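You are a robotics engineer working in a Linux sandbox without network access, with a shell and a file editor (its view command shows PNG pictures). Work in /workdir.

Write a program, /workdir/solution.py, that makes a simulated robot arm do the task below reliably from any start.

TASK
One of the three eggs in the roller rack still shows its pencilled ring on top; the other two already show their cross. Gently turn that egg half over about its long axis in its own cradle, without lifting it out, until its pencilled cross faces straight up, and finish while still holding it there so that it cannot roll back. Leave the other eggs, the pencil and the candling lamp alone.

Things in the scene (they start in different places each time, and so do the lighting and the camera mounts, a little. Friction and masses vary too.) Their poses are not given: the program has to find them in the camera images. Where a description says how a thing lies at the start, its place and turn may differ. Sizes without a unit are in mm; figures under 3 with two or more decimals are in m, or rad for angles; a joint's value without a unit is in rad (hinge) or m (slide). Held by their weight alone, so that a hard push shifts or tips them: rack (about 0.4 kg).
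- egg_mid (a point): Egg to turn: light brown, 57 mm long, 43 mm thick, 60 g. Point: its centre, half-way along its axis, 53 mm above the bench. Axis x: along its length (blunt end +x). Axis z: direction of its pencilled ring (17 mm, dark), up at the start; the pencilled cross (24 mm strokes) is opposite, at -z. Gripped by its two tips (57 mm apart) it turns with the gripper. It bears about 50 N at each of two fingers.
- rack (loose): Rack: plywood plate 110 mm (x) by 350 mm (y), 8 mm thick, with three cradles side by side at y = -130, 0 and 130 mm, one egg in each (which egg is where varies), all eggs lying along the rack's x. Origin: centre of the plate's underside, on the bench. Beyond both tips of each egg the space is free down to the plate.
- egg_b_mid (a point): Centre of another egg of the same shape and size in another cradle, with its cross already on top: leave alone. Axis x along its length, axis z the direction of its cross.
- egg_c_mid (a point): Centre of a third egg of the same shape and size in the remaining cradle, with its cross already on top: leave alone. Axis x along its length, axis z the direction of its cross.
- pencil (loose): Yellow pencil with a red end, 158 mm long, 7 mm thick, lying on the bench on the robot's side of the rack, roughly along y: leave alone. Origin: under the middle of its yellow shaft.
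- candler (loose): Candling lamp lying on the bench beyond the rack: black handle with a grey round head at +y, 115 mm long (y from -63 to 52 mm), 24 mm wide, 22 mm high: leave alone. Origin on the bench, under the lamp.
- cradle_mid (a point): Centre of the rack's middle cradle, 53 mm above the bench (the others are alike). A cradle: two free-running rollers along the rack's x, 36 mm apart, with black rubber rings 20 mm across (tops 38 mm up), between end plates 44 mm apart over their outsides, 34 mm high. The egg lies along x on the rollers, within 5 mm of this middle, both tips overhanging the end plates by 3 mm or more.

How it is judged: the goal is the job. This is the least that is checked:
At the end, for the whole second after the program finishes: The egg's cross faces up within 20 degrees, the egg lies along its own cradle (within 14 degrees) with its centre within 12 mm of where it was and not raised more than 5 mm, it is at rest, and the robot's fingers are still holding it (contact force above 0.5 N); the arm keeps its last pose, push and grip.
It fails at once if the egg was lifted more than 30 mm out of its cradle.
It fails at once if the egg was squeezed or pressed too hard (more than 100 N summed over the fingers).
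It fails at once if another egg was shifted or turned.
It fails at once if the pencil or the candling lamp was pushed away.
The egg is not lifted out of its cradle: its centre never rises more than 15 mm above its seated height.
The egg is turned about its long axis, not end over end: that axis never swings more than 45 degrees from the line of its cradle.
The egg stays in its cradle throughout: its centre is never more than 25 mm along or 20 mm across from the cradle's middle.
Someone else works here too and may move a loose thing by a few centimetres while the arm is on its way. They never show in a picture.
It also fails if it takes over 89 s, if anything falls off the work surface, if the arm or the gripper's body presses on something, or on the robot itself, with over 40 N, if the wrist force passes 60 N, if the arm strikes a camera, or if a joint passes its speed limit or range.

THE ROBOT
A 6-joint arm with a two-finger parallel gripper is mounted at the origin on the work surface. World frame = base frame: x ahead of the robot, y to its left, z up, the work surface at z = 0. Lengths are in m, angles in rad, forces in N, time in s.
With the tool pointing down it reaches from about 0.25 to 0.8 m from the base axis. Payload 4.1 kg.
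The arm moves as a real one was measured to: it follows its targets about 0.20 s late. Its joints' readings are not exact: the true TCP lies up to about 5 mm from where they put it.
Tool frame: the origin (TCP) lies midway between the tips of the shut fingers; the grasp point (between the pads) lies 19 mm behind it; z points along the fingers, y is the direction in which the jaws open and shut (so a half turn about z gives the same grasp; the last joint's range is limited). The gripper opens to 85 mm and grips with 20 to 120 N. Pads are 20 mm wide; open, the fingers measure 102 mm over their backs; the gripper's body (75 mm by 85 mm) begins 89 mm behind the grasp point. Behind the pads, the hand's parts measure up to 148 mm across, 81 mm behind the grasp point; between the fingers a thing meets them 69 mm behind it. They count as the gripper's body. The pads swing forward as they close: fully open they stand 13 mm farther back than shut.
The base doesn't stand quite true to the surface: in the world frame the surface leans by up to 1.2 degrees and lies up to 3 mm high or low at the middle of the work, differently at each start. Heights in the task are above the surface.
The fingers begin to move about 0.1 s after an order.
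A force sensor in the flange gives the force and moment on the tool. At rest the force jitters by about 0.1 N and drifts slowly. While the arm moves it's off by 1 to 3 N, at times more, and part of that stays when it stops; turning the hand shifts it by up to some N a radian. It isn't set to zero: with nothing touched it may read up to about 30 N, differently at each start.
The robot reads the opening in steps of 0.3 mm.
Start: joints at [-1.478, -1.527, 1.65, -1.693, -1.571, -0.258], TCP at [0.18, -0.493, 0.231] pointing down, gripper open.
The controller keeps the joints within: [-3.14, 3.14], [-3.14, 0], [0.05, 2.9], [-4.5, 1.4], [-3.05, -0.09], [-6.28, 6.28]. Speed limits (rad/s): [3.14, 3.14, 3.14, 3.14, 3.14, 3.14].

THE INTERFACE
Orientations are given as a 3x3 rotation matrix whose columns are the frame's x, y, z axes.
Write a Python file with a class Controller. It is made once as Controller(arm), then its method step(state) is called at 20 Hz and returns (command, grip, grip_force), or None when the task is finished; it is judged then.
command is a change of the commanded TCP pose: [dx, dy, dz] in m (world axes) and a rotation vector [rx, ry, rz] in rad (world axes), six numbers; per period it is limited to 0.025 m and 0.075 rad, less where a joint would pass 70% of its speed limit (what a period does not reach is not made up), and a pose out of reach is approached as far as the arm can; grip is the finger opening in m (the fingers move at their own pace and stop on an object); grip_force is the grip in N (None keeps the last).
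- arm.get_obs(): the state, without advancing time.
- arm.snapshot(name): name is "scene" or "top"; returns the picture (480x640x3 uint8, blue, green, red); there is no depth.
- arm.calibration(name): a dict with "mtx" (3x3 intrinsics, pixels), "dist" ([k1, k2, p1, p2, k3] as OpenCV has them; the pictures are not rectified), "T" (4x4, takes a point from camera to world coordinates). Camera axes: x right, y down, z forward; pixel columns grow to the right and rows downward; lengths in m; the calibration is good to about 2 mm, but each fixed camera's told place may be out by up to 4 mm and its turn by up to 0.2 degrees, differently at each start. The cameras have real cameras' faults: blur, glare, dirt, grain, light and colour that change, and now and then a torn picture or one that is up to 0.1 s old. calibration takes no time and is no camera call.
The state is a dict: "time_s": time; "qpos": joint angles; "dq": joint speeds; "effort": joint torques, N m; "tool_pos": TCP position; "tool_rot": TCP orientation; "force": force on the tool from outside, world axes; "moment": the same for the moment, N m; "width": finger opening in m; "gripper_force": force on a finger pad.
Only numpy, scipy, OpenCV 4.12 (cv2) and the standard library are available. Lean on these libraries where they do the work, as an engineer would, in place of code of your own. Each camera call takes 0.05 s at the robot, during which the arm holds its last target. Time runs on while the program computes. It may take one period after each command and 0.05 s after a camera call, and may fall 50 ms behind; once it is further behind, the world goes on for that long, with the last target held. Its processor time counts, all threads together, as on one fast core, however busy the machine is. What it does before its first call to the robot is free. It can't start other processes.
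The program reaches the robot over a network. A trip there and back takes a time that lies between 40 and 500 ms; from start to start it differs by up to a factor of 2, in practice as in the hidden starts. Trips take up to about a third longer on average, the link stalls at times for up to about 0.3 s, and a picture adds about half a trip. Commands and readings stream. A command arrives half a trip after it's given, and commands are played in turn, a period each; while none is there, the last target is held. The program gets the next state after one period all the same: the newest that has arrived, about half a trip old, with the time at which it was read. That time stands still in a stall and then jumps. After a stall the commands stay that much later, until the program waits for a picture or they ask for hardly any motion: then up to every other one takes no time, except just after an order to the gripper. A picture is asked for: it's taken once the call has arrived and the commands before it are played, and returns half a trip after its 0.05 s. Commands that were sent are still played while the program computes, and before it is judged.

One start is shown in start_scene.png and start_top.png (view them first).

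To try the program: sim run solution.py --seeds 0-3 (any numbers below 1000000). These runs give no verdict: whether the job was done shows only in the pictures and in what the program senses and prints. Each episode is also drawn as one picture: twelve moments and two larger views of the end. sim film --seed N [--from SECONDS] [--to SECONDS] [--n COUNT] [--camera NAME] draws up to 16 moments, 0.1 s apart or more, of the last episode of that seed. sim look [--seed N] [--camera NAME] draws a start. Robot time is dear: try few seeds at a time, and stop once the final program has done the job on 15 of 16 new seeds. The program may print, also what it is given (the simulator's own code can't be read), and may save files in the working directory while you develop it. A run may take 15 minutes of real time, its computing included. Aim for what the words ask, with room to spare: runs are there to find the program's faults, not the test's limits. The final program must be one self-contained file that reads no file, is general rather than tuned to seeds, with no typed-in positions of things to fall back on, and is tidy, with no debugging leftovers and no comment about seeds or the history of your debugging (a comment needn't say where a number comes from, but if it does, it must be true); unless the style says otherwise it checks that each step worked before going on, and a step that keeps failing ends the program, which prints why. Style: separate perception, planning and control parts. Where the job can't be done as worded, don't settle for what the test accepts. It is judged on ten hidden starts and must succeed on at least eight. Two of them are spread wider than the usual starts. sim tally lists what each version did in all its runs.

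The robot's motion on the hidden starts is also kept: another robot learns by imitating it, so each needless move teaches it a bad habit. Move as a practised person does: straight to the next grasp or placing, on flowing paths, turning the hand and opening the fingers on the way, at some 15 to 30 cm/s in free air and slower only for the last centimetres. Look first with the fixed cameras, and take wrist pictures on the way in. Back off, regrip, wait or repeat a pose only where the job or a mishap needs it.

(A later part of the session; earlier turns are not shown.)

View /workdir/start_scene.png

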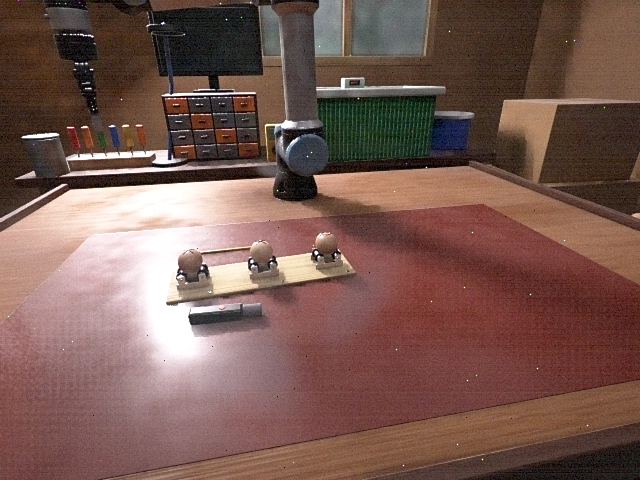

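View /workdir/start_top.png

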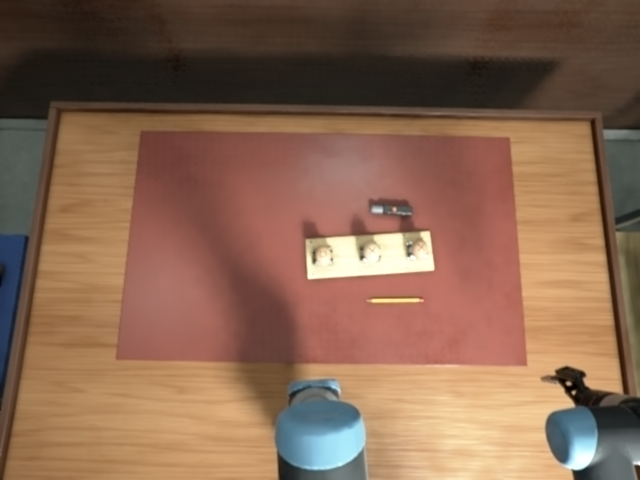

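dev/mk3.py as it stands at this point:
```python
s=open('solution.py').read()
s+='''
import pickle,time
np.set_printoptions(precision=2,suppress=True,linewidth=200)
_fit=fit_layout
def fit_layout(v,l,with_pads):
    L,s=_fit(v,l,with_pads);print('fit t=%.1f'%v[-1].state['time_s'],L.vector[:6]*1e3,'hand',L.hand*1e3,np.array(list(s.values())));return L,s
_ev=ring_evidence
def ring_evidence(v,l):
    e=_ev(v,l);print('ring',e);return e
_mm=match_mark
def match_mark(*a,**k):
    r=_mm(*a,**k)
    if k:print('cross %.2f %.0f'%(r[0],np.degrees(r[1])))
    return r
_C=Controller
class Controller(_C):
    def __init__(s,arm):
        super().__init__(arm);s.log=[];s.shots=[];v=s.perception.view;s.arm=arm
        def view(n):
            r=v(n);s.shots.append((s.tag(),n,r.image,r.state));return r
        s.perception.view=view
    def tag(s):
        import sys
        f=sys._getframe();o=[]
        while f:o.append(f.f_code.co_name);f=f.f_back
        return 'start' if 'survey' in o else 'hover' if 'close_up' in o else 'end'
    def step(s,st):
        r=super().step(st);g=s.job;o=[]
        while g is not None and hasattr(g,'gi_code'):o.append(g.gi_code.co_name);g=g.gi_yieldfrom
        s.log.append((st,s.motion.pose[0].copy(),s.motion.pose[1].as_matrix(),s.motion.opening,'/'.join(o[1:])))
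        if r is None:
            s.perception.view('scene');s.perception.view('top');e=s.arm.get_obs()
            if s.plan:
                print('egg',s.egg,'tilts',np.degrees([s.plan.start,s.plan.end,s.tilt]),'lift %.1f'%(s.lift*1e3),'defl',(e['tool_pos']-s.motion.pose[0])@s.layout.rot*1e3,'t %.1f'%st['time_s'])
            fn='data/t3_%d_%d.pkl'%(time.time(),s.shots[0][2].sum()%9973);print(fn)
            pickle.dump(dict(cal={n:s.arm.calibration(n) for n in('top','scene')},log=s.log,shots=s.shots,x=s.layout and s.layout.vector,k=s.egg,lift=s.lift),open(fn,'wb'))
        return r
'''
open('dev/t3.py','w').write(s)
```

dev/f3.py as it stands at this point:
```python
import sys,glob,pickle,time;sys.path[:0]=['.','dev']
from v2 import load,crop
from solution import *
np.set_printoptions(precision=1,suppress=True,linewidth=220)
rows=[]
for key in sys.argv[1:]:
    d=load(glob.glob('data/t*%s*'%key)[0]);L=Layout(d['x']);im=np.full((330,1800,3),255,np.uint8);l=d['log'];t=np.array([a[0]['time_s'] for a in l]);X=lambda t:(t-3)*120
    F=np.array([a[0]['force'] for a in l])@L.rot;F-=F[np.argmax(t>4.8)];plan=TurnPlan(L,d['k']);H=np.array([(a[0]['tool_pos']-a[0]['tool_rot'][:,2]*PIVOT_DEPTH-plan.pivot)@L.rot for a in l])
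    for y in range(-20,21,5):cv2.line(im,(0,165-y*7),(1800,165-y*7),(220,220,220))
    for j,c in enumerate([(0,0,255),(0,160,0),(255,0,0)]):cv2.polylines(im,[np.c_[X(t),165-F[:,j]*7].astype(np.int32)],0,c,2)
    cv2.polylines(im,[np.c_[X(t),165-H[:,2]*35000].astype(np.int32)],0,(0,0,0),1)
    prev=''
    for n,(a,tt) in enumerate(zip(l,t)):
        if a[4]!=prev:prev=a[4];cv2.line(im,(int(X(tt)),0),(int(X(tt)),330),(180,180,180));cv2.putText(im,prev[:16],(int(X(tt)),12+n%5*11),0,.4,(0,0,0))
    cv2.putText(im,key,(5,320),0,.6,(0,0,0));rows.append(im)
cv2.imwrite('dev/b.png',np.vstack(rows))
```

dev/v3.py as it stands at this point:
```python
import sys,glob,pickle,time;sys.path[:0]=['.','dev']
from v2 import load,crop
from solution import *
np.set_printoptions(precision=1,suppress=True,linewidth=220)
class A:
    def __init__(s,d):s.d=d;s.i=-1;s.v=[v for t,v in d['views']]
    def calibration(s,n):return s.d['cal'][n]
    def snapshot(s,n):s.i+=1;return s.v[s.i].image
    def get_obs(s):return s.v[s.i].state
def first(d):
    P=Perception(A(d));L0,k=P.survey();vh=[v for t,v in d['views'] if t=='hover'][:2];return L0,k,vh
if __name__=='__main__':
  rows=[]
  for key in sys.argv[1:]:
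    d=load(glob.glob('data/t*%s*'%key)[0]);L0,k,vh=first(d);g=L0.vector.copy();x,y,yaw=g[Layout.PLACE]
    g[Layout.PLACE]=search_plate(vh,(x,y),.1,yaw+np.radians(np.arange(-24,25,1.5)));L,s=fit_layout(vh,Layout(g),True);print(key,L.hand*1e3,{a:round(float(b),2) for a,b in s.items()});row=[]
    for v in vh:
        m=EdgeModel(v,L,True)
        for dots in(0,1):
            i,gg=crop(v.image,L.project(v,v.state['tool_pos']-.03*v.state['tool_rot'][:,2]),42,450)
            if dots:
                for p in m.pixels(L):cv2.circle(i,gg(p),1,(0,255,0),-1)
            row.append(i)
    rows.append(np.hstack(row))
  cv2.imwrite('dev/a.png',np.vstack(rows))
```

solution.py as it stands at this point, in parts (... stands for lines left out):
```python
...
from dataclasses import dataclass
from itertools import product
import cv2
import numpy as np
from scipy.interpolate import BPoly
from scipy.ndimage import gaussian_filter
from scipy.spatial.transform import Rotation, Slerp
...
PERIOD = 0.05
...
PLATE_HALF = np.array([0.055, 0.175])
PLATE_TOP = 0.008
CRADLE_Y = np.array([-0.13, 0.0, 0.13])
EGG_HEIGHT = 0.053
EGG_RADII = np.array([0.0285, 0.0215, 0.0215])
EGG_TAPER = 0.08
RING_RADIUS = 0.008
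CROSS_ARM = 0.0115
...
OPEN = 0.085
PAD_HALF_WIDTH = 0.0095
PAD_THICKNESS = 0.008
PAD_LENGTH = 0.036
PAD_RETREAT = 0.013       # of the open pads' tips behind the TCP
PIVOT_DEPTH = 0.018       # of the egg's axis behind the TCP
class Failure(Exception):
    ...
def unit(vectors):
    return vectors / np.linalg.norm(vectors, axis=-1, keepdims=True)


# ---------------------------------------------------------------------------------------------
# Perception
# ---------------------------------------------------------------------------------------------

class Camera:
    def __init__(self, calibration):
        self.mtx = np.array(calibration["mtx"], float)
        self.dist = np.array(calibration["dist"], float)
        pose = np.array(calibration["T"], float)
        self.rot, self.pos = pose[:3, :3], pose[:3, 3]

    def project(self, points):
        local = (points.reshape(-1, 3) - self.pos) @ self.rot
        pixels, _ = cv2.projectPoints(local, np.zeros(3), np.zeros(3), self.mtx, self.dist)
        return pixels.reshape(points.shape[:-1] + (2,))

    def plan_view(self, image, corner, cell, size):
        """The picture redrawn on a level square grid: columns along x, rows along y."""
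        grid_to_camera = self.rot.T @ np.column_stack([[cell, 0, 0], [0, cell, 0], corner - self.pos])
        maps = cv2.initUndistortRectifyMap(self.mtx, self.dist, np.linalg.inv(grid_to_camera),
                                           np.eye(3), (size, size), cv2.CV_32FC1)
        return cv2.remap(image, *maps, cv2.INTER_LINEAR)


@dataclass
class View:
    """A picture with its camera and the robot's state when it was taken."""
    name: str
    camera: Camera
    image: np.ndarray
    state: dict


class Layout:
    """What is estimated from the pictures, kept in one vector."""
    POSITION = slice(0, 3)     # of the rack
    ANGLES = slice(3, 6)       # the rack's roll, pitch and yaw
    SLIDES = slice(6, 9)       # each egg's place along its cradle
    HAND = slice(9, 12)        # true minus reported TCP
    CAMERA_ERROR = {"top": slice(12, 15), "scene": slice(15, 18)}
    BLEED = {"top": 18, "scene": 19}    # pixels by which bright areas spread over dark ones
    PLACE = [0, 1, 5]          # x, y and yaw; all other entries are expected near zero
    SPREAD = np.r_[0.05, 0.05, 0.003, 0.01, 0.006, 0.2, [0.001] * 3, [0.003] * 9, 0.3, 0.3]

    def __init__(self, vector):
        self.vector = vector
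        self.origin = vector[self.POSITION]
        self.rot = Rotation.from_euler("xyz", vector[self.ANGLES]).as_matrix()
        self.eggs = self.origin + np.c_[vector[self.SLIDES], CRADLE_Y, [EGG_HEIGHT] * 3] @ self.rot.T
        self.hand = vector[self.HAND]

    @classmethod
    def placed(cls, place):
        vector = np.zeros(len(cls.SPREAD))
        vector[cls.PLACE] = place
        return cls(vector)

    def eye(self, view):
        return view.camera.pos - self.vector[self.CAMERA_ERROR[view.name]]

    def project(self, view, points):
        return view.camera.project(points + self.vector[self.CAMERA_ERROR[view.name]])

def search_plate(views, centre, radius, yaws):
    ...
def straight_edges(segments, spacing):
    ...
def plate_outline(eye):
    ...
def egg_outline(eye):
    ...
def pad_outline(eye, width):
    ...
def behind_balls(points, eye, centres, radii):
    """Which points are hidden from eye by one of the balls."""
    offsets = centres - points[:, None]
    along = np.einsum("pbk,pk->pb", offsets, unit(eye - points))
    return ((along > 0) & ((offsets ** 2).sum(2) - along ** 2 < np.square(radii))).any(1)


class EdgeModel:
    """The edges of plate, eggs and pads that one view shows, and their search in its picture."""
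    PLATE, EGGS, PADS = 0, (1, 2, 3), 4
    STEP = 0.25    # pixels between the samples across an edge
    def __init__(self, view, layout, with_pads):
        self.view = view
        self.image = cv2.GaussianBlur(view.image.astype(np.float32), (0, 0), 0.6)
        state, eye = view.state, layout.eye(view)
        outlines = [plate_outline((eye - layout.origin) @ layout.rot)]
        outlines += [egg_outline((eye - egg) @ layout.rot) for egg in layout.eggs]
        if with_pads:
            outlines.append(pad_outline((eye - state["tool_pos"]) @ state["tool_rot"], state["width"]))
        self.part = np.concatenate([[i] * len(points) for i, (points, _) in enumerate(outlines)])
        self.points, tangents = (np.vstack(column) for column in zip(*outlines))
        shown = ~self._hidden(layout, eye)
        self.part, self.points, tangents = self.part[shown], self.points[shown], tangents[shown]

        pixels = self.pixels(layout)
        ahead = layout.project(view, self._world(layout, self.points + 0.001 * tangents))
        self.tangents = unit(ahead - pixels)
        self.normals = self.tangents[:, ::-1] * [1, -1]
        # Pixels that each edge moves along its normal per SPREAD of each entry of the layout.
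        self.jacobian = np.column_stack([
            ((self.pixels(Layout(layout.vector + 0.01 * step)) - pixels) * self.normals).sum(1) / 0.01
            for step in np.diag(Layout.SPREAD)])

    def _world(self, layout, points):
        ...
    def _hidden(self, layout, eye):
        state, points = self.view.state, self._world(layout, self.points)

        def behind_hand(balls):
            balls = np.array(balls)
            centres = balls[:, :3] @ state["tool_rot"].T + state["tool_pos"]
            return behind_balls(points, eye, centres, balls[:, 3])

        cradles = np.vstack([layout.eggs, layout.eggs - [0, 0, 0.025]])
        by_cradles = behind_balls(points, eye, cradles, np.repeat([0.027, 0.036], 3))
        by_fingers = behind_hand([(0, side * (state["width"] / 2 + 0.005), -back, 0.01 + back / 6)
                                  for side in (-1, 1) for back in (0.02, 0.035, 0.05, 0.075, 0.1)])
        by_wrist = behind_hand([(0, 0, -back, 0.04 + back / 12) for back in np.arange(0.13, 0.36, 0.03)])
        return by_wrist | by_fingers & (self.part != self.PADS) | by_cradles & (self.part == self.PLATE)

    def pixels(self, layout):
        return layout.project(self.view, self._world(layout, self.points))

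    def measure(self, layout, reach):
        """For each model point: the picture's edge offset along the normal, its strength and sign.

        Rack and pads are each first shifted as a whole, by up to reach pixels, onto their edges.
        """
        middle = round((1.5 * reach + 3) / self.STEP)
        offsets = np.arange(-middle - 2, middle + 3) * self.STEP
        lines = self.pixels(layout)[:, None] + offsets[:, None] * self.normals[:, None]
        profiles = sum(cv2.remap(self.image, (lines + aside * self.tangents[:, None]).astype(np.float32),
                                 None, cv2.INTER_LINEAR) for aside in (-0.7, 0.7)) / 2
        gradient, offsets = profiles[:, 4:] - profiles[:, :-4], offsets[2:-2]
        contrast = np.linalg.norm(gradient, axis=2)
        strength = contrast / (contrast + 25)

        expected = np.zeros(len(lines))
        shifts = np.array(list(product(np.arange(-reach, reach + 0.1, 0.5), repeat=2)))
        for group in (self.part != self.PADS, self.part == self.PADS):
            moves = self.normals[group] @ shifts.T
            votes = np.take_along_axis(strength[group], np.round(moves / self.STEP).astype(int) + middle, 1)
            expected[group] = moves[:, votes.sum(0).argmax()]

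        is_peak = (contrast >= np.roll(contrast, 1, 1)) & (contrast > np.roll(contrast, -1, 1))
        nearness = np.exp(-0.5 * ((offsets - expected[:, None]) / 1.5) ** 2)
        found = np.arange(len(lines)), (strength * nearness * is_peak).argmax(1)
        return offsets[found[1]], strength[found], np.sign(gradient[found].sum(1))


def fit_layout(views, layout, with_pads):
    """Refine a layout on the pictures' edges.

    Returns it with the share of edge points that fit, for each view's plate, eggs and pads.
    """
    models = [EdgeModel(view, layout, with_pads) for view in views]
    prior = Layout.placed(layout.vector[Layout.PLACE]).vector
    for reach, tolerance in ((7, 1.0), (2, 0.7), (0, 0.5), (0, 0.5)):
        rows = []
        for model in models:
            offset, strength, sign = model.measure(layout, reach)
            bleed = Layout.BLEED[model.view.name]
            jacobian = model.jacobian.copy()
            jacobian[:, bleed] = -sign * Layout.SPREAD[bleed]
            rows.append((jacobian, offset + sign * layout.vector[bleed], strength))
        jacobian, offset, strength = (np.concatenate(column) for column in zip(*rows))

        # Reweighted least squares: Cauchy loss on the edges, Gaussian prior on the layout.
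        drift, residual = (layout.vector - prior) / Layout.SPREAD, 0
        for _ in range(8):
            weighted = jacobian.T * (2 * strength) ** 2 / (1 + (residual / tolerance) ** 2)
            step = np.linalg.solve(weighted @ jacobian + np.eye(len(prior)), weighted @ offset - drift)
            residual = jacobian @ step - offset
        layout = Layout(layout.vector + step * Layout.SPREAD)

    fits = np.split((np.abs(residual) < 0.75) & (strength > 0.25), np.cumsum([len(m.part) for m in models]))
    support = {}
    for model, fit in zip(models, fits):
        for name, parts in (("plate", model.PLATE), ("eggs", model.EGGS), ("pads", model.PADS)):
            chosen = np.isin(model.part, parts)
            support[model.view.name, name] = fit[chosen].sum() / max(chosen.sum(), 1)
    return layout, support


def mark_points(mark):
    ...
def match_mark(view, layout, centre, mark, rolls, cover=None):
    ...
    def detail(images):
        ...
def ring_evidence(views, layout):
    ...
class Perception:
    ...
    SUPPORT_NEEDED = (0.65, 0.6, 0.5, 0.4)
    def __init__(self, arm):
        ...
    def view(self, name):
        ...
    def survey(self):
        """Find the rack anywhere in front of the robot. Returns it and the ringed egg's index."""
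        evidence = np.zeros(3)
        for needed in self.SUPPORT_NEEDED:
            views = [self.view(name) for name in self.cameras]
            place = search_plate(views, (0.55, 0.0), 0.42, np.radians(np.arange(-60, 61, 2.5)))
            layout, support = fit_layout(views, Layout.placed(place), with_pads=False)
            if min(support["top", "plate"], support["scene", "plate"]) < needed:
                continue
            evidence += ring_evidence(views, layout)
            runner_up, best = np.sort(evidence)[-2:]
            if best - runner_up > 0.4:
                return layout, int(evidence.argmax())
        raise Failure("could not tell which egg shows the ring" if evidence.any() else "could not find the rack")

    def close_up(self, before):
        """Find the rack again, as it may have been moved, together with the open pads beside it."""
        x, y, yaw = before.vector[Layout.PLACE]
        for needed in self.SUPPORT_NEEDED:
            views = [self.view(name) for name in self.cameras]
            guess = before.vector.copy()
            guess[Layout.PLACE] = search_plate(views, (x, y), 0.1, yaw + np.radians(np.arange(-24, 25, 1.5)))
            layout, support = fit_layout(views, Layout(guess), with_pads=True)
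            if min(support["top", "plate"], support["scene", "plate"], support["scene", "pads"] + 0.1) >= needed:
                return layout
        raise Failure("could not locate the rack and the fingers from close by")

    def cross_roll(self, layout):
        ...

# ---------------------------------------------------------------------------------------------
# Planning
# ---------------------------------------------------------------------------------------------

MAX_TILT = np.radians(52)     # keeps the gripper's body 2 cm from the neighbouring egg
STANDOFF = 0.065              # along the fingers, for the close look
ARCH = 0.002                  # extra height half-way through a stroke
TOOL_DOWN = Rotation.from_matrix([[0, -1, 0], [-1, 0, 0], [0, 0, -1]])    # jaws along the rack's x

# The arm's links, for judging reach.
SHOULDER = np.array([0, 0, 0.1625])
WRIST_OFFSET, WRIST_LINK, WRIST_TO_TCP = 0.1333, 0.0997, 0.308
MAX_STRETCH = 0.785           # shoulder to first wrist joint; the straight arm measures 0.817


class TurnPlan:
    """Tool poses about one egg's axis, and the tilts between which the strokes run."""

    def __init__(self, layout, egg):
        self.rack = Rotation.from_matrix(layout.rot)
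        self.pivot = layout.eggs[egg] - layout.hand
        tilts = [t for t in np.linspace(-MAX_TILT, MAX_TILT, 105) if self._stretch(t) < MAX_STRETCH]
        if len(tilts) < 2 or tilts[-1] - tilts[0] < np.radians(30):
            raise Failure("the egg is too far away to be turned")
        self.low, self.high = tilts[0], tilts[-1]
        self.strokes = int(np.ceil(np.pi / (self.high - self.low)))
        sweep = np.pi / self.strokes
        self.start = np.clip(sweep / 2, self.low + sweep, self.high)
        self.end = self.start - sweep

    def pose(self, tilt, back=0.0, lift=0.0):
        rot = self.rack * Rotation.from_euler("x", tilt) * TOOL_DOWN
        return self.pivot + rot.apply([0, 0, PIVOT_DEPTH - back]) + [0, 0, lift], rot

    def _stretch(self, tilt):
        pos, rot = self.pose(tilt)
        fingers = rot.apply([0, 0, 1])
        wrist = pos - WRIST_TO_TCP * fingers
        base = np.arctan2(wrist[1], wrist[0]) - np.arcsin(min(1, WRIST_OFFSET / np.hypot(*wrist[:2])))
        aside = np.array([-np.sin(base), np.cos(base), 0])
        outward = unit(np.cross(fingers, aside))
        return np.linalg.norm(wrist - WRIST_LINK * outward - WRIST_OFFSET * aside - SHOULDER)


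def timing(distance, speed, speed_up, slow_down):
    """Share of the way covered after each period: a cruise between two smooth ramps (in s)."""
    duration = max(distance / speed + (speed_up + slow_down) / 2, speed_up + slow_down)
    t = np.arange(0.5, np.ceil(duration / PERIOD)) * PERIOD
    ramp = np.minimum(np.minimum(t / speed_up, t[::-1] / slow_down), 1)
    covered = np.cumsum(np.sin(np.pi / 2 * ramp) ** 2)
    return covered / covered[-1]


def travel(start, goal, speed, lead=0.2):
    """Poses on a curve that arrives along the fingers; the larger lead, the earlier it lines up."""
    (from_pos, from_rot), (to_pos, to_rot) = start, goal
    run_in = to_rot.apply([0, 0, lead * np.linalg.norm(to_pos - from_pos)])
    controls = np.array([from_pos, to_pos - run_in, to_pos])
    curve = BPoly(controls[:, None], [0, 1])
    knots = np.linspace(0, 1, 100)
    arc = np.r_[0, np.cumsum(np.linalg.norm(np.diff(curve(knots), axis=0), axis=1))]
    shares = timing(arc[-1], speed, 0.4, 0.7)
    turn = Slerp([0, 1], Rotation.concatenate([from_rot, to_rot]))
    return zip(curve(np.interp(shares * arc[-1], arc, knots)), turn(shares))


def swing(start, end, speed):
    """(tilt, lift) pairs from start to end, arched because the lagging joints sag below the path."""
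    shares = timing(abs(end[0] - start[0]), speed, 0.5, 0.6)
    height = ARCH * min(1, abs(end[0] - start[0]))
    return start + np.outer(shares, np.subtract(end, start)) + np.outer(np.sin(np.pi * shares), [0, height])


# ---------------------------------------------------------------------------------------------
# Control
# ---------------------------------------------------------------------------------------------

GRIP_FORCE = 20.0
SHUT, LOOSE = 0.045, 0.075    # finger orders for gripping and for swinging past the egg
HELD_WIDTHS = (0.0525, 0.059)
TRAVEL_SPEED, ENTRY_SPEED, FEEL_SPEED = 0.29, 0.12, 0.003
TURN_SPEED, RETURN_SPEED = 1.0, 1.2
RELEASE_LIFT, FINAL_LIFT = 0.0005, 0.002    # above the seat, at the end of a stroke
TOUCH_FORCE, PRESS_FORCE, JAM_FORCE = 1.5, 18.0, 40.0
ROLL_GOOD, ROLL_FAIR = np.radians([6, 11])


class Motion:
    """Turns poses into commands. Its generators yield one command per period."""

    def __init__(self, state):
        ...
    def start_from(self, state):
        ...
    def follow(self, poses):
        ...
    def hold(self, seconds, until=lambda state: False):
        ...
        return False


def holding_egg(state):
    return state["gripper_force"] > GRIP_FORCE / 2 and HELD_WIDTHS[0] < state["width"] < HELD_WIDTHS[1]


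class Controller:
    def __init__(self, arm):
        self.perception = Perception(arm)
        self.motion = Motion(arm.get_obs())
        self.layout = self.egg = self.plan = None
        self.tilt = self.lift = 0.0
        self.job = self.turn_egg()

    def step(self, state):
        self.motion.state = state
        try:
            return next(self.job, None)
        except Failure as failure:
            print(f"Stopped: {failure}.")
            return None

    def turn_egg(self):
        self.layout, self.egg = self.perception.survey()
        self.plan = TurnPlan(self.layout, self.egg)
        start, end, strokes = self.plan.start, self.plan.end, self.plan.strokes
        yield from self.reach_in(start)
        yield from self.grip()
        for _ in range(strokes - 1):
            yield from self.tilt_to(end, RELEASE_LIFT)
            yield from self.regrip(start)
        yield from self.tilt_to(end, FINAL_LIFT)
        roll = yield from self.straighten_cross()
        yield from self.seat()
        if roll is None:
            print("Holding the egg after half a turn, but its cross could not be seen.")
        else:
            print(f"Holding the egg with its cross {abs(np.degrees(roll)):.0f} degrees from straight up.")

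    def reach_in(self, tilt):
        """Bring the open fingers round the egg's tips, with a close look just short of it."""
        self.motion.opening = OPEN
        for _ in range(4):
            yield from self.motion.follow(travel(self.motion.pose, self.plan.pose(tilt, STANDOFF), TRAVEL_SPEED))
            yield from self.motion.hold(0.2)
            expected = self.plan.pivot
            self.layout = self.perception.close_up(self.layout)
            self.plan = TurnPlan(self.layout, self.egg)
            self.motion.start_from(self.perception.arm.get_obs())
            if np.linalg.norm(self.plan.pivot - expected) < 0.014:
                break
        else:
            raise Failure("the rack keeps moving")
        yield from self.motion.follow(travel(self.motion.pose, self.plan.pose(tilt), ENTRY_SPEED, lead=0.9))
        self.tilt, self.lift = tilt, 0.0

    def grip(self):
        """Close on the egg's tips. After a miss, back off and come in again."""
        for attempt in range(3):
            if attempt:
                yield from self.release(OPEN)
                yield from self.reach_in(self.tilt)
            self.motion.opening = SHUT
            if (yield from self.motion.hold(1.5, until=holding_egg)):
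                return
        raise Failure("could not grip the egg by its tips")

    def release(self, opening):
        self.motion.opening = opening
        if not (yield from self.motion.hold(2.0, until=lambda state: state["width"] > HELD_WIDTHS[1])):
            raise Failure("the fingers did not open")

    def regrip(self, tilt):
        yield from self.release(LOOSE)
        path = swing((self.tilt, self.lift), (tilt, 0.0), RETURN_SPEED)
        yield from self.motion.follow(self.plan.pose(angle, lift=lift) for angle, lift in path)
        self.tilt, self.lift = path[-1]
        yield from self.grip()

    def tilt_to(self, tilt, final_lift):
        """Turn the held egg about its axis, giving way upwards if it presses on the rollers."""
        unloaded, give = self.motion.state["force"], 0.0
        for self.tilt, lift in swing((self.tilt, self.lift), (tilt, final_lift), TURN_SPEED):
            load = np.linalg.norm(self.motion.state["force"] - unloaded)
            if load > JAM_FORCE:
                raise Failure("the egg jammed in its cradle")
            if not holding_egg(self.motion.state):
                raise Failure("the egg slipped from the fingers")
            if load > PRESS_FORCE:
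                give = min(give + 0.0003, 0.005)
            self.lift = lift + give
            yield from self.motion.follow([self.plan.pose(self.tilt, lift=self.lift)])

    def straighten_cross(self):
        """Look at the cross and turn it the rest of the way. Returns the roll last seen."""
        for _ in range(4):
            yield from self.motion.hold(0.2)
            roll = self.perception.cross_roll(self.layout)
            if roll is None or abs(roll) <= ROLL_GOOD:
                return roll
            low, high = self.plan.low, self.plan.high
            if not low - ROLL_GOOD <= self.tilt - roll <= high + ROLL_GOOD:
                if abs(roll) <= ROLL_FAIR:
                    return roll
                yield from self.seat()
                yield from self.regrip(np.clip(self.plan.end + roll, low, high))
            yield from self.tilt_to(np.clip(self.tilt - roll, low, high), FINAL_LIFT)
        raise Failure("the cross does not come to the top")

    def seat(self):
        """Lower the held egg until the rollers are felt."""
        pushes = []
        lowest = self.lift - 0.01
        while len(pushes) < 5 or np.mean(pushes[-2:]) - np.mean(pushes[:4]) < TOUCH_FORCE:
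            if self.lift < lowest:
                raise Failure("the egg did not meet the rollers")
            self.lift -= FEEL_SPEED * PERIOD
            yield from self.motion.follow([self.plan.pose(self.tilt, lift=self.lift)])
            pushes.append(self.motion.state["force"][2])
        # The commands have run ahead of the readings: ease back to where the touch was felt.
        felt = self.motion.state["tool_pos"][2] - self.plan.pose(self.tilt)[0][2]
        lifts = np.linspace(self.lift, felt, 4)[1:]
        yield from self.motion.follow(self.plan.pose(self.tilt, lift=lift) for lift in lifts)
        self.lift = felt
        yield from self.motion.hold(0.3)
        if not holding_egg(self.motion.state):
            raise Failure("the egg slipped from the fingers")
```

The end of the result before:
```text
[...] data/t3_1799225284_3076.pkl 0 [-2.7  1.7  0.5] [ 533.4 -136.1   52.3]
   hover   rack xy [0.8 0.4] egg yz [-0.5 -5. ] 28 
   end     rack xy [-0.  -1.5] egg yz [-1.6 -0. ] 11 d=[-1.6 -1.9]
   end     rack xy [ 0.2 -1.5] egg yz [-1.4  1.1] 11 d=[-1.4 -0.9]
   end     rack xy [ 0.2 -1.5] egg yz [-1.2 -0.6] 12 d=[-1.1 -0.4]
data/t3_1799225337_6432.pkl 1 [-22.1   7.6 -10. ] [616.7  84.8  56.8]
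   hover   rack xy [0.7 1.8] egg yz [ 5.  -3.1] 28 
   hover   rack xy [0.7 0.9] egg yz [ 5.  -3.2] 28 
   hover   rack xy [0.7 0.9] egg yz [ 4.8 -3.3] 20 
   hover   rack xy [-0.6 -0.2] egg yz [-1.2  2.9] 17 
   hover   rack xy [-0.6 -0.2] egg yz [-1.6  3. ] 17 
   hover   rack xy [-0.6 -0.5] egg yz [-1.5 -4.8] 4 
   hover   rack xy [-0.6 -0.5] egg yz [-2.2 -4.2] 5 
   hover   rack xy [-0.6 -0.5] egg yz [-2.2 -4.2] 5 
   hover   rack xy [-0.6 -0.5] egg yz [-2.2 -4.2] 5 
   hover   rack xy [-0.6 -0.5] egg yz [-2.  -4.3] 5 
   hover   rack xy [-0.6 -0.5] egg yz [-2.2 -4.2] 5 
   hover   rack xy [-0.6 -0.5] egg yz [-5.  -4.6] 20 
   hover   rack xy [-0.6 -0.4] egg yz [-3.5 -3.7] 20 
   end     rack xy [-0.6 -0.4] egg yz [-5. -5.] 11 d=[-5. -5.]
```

```bash
cd /workdir; python3 - <<'E'
s=open('solution.py').read()
def rep(a,b):
    global s
    assert s.count(a)==1,(a,s.count(a));s=s.replace(a,b)
# hidden far pad
a=s.index("        cradles = np.vstack([layout.eggs, layout.eggs");b=s.index("    def pixels(self")
s=s[:a]+'''        def behind_finger(side):
            return behind_hand([(0, side * (state["width"] / 2 + 0.005), -back, 0.009 + back / 6)
                                for back in (0.02, 0.03, 0.04, 0.05, 0.06, 0.08, 0.1)])

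        on_pad = self.part == self.PADS
        cradles = np.vstack([layout.eggs, layout.eggs - [0, 0, 0.025]])
        hidden = (self.part == self.PLATE) & behind_balls(points, eye, cradles, np.repeat([0.027, 0.036], 3))
        for side in (-1, 1):
            hidden |= behind_finger(side) & ~(on_pad & (side * self.points[:, 1] > 0))
        return hidden | behind_hand([(0, 0, -back, 0.04 + back / 12) for back in np.arange(0.13, 0.36, 0.03)])

'''+s[b:]
rep('''        for group in (self.part != self.PADS, self.part == self.PADS):
            moves = self.normals[group] @ shifts.T
            votes = np.take_along_axis(strength[group], np.round(moves / self.STEP).astype(int) + middle, 1)
            expected[group] = moves[:, votes.sum(0).argmax()]
''','''        distance = np.linalg.norm(shifts, axis=1) * self.pixel_size
        # The joint readings put the pads within a few millimetres; edges further off are something else.
        for group, penalty in ((self.part != self.PADS, 0), (self.part == self.PADS, (distance / 0.02) ** 2)):
            moves = self.normals[group] @ shifts.T
            votes = np.take_along_axis(strength[group], np.round(moves / self.STEP).astype(int) + middle, 1)
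            expected[group] = moves[:, np.argmax(votes.sum(0) - penalty * group.sum())]
''')
rep("        state, eye = view.state, layout.eye(view)\n","        state, eye = view.state, layout.eye(view)\n        self.pixel_size = np.linalg.norm(eye - layout.origin) / view.camera.mtx[0, 0]\n")
rep('''def fit_layout(views, layout, with_pads):
    """Refine a layout on the pictures' edges.

    Returns it with the share of edge points that fit, for each view's plate, eggs and pads.
    """
    models = [EdgeModel(view, layout, with_pads) for view in views]
    prior = Layout.placed(layout.vector[Layout.PLACE]).vector
''','''def fit_layout(views, place, pads_in=()):
    """Fit the layout to the pictures' edges, from the plate's rough place. The views named use the pads.

    Returns it with the share of edge points that fit, for each view's plate and pads.
    """
    prior = np.zeros(len(Layout.SPREAD))
    prior[Layout.PLACE] = place
    layout = Layout(prior)
    models = [EdgeModel(view, layout, view.name in pads_in) for view in views]
''')
rep('''    @classmethod
    def placed(cls, place):
        vector = np.zeros(len(cls.SPREAD))
        vector[cls.PLACE] = place
        return cls(vector)

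''','')
rep('''        for name, parts in (("plate", model.PLATE), ("eggs", model.EGGS), ("pads", model.PADS)):
            chosen = np.isin(model.part, parts)
''','''        for name, chosen in (("plate", model.part == model.PLATE), ("pads", model.part == model.PADS)):
''')
rep("    PLATE, EGGS, PADS = 0, (1, 2, 3), 4\n","    PLATE, PADS = 0, 4    # the parts between them are the eggs\n")
rep("fit_layout(views, Layout.placed(place), with_pads=False)","fit_layout(views, place)")
rep('''            guess = before.vector.copy()
            guess[Layout.PLACE] = search_plate(views, (x, y), 0.1, yaw + np.radians(np.arange(-24, 25, 1.5)))
            layout, support = fit_layout(views, Layout(guess), with_pads=True)
''','''            place = search_plate(views, (x, y), 0.1, yaw + np.radians(np.arange(-24, 25, 1.5)))
            layout, support = fit_layout(views, place, pads_in=("top", "scene"))
            if support["top", "pads"] < 0.4:
                layout, support = fit_layout(views, place, pads_in=("scene",))
''')
# planning
a=s.index("class TurnPlan");b=s.index("def timing")
s=s[:a]+'''class TurnPlan:
    """Tool poses about one egg's axis, and the tilts between which the strokes run.

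    seen_at is the tilt at which the layout's hand error was measured.
    """

    def __init__(self, layout, egg, seen_at=0.0):
        self.rack = Rotation.from_matrix(layout.rot)
        self.centre, self.hand = layout.eggs[egg], layout.hand
        self.seen_base = self._posture(seen_at)[0]
        tilts = [tilt for tilt in np.linspace(-MAX_TILT, MAX_TILT, 53) if self._posture(tilt)[1] < MAX_STRETCH]
        if not tilts or tilts[-1] - tilts[0] < np.radians(30):
            raise Failure("the egg is too far away to be turned")
        self.low, self.high = tilts[0], tilts[-1]
        self.strokes = int(np.ceil(np.pi / (self.high - self.low)))
        sweep = np.pi / self.strokes
        self.start = np.clip(sweep / 2, self.low + sweep, self.high)
        self.end = self.start - sweep

    def pose(self, tilt, back=0.0, lift=0.0):
        """The pose to command, drawn back along the fingers and raised."""
        rot = self._orientation(tilt)
        # The hand's error comes mostly from the joints beyond the base, so it swings round with it.
        error = Rotation.from_euler("z", self._posture(tilt)[0] - self.seen_base).apply(self.hand)
        return self.centre - error + rot.apply([0, 0, PIVOT_DEPTH - back]) + [0, 0, lift], rot

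    def _orientation(self, tilt):
        return self.rack * Rotation.from_euler("x", tilt) * TOOL_DOWN

    def _posture(self, tilt):
        """The base joint's angle, and the distance from the shoulder to the first wrist joint."""
        fingers = self._orientation(tilt).apply([0, 0, 1])
        wrist = self.centre - (WRIST_TO_TCP - PIVOT_DEPTH) * fingers
        base = np.arctan2(wrist[1], wrist[0]) - np.arcsin(min(1, WRIST_OFFSET / np.hypot(*wrist[:2])))
        aside = np.array([-np.sin(base), np.cos(base), 0])
        outward = unit(np.cross(fingers, aside))
        return base, np.linalg.norm(wrist - WRIST_LINK * outward - WRIST_OFFSET * aside - SHOULDER)


'''+s[b:]
a=s.index("def swing(");b=s.index("# ---",a)
s=s[:a]+'''def swing(start, end, speed):
    """Rows of (tilt, back, lift) from start to end. Back and lift are reached as the tilt gets going."""
    sweep = abs(end[0] - start[0])
    shares = timing(sweep, speed, 0.5, 0.6)
    early = np.sin(np.pi / 2 * np.minimum(np.arange(1, len(shares) + 1) * PERIOD / 0.5, 1)) ** 2
    path = start + np.c_[shares, early, early] * np.subtract(end, start)
    path[:, 2] += SAG * min(sweep, 1) * np.sin(np.pi * shares)
    return path


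'''+s[b:]
rep("ARCH = 0.002                  # extra height half-way through a stroke\n","SAG = 0.0015                  # by which the lagging joints dip below a stroke's path\n")
rep("RELEASE_LIFT, FINAL_LIFT = 0.0005, 0.002    # above the seat, at the end of a stroke\n","CLEARANCE = 0.003             # between egg and rollers while turning, so that the rack is not dragged\nPAD_CREEP = 0.0008            # by which the squeezing pads carry the egg forward\n")
rep("TOUCH_FORCE, PRESS_FORCE, JAM_FORCE = 1.5, 18.0, 40.0","TOUCH_FORCE, PRESS_FORCE, JAM_FORCE = 1.6, 16.0, 40.0")
a=s.index("class Controller:")
s=s[:a]+'''class Controller:
    def __init__(self, arm):
        self.arm = arm
        self.perception = Perception(arm)
        self.motion = Motion(arm.get_obs())
        self.layout = self.egg = self.plan = None
        self.tilt = self.back = self.lift = 0.0
        self.job = self.turn_egg()

    def step(self, state):
        self.motion.state = state
        try:
            return next(self.job, None)
        except Failure as failure:
            print(f"Stopped: {failure}.")
            return None

    def turn_egg(self):
        self.layout, self.egg = self.perception.survey()
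        self.plan = TurnPlan(self.layout, self.egg)
        start, end, strokes = self.plan.start, self.plan.end, self.plan.strokes
        yield from self.reach_in(start)
        yield from self.grip()
        yield from self.stroke(end)
        for _ in range(strokes - 1):
            yield from self.regrip(start)
            yield from self.stroke(end)
        roll = yield from self.straighten_cross()
        if not holding_egg(self.arm.get_obs()):
            raise Failure("the egg slipped from the fingers")
        if roll is None:
            print("Holding the egg after half a turn, but its cross could not be seen.")
        else:
            print(f"Holding the egg with its cross {abs(np.degrees(roll)):.0f} degrees from straight up.")

    def move(self, tilt, back, lift):
        self.tilt, self.back, self.lift = tilt, back, lift
        yield from self.motion.follow([self.plan.pose(tilt, back, lift)])

    def reach_in(self, tilt):
        """Bring the open fingers round the egg's tips, with a close look just short of it."""
        for _ in range(4):
            yield from self.motion.follow(travel(self.motion.pose, self.plan.pose(tilt, STANDOFF), TRAVEL_SPEED))
            yield from self.motion.hold(0.2)
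            expected = self.plan.centre
            self.layout = self.perception.close_up(self.layout)
            self.plan = TurnPlan(self.layout, self.egg, seen_at=tilt)
            self.motion.start_from(self.arm.get_obs())
            if np.linalg.norm(self.plan.centre - expected) < 0.012:
                break
        else:
            raise Failure("the rack keeps moving")
        yield from self.motion.follow(travel(self.motion.pose, self.plan.pose(tilt), ENTRY_SPEED, lead=0.9))
        self.tilt, self.back, self.lift = tilt, 0.0, 0.0

    def grip(self):
        """Close on the egg's tips. After a miss, back off and come in again."""
        for attempt in range(3):
            if attempt:
                yield from self.release(OPEN)
                yield from self.reach_in(self.tilt)
            self.motion.opening = SHUT
            if (yield from self.motion.hold(1.5, until=holding_egg)):
                return
        raise Failure("could not grip the egg by its tips")

    def release(self, opening):
        self.motion.opening = opening
        if not (yield from self.motion.hold(2.0, until=lambda state: state["width"] > HELD_WIDTHS[1])):
            raise Failure("the fingers did not open")

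    def regrip(self, tilt):
        yield from self.release(LOOSE)
        for waypoint in swing((self.tilt, self.back, self.lift), (tilt, 0.0, 0.0), RETURN_SPEED):
            yield from self.move(*waypoint)
        yield from self.grip()

    def stroke(self, goal):
        """Turn the held egg about its axis, giving way upwards if it presses, and seat it."""
        unloaded, give = self.motion.state["force"], 0.0
        for tilt, back, lift in swing((self.tilt, self.back, self.lift), (goal, PAD_CREEP, CLEARANCE), TURN_SPEED):
            load = np.linalg.norm(self.motion.state["force"] - unloaded)
            if load > JAM_FORCE:
                raise Failure("the egg jammed in its cradle")
            if load > PRESS_FORCE:
                give = min(give + 0.0003, 0.004)
            yield from self.move(tilt, back, lift + give)
        yield from self.seat()

    def seat(self):
        """Lower the held egg until the rollers are felt."""
        lowest = self.lift - 0.012
        pushes = []
        while len(pushes) < 6 or np.mean(pushes[-2:]) - np.median(pushes[:-2]) < TOUCH_FORCE:
            if self.lift < lowest:
                raise Failure("the egg did not meet the rollers")
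            yield from self.move(self.tilt, self.back, self.lift - FEEL_SPEED * PERIOD)
            state = self.motion.state
            if not holding_egg(state):
                raise Failure("the egg slipped from the fingers")
            # The force reading shifts while the hand is still turning.
            if (Rotation.from_matrix(state["tool_rot"]) * self.motion.pose[1].inv()).magnitude() < 0.06:
                pushes.append(state["force"][2])
        # The commands have run ahead of the readings: ease back to where the touch was felt.
        felt = self.lift + state["tool_pos"][2] - self.motion.pose[0][2]
        for lift in np.linspace(self.lift, felt, 3)[1:]:
            yield from self.move(self.tilt, self.back, lift)

    def straighten_cross(self):
        """Look at the cross and turn it the rest of the way. Returns the roll last seen."""
        low, high = self.plan.low, self.plan.high
        for _ in range(4):
            roll = self.perception.cross_roll(self.layout)
            if roll is None or abs(roll) <= ROLL_GOOD:
                return roll
            if not low - ROLL_GOOD <= self.tilt - roll <= high + ROLL_GOOD:
                yield from self.regrip(np.clip(self.plan.end + roll, low, high))
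            yield from self.stroke(np.clip(self.tilt - roll, low, high))
        raise Failure("the cross does not come to the top")
'''
rep("ROLL_GOOD, ROLL_FAIR = np.radians([6, 11])","ROLL_GOOD = np.radians(9)")
open('solution.py','w').write(s)

s=open('dev/mk3.py').read()
rep("def fit_layout(v,l,with_pads):\n    L,s=_fit(v,l,with_pads)","def fit_layout(v,l,pads_in=()):\n    L,s=_fit(v,l,pads_in)")
rep("    def tag(s):","""    def seat(s):
        yield from super().seat();print('seat %.1f'%(s.lift*1e3))
    def grip(s):
        yield from super().grip()
        if EXTRA:s.perception.view('top')
    def tag(s):""")
rep("if 'close_up' in o else 'end'","if 'close_up' in o else 'grip' if 'grip' in o else 'end'")
rep("open('dev/t3.py','w').write(s)","import sys\nopen('dev/t3.py','w').write(s+'EXTRA=%d\\n'%(len(sys.argv)>1))")
open('dev/mk3.py','w').write(s)
s=open('dev/v3.py').read()
rep("g[Layout.PLACE]=search_plate(vh,(x,y),.1,yaw+np.radians(np.arange(-24,25,1.5)));L,s=fit_layout(vh,Layout(g),True)","L,s=fit_layout(vh,search_plate(vh,(x,y),.1,yaw+np.radians(np.arange(-24,25,1.5))),('top','scene'))")
rep("np.vstack(rows))","np.vstack(rows[:4]))")
open('dev/v3.py','w').write(s)
for f in('dev/f3.py','dev/e8.py'):
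    s=open(f).read().replace('plan.pivot','(L.eggs[d["k"]]-L.hand)');open(f,'w').write(s)
E
python3 dev/v3.py _6432 _4556 _6444 _1865 _2742 _3076 8168 8893 4767 4864
```

View /workdir/dev/a.png

```text
_6432 [-2.4  0.9  2.3] {('top', 'plate'): 0.98, ('top', 'pads'): 0.55, ('scene', 'plate'): 0.93, ('scene', 'pads'): 1.0}
_4556 [-2.6  0.  -2. ] {('top', 'plate'): 0.69, ('top', 'pads'): 0.9, ('scene', 'plate'): 0.84, ('scene', 'pads'): 0.7}
_6444 [-2.3  0.5  0.3] {('top', 'plate'): 1.0, ('top', 'pads'): 0.62, ('scene', 'plate'): 0.94, ('scene', 'pads'): 1.0}
_1865 [-2.3  0.9  1.2] {('top', 'plate'): 1.0, ('top', 'pads'): 0.58, ('scene', 'plate'): 0.82, ('scene', 'pads'): 1.0}
_2742 [-3.3  0.5 -1.6] {('top', 'plate'): 1.0, ('top', 'pads'): 0.67, ('scene', 'plate'): 0.83, ('scene', 'pads'): 0.94}
_3076 [-2.7  1.7  0.6] {('top', 'plate'): 1.0, ('top', 'pads'): 0.64, ('scene', 'plate'): 0.98, ('scene', 'pads'): 0.85}
8168 [-1.2  2.1  0.6] {('top', 'plate'): 0.99, ('top', 'pads'): 0.73, ('scene', 'plate'): 0.81, ('scene', 'pads'): 0.85}
8893 [-2.5  0.6  0.7] {('top', 'plate'): 0.97, ('top', 'pads'): 0.76, ('scene', 'plate'): 0.86, ('scene', 'pads'): 1.0}
4767 [-4.3  2.1 -0.3] {('top', 'plate'): 0.9, ('top', 'pads'): 0.76, ('scene', 'plate'): 0.87, ('scene', 'pads'): 0.91}
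4864 [-3.9  0.3 -0.3] {('top', 'plate'): 1.0, ('top', 'pads'): 0.86, ('scene', 'plate'): 0.94, ('scene', 'pads'): 0.97}
```

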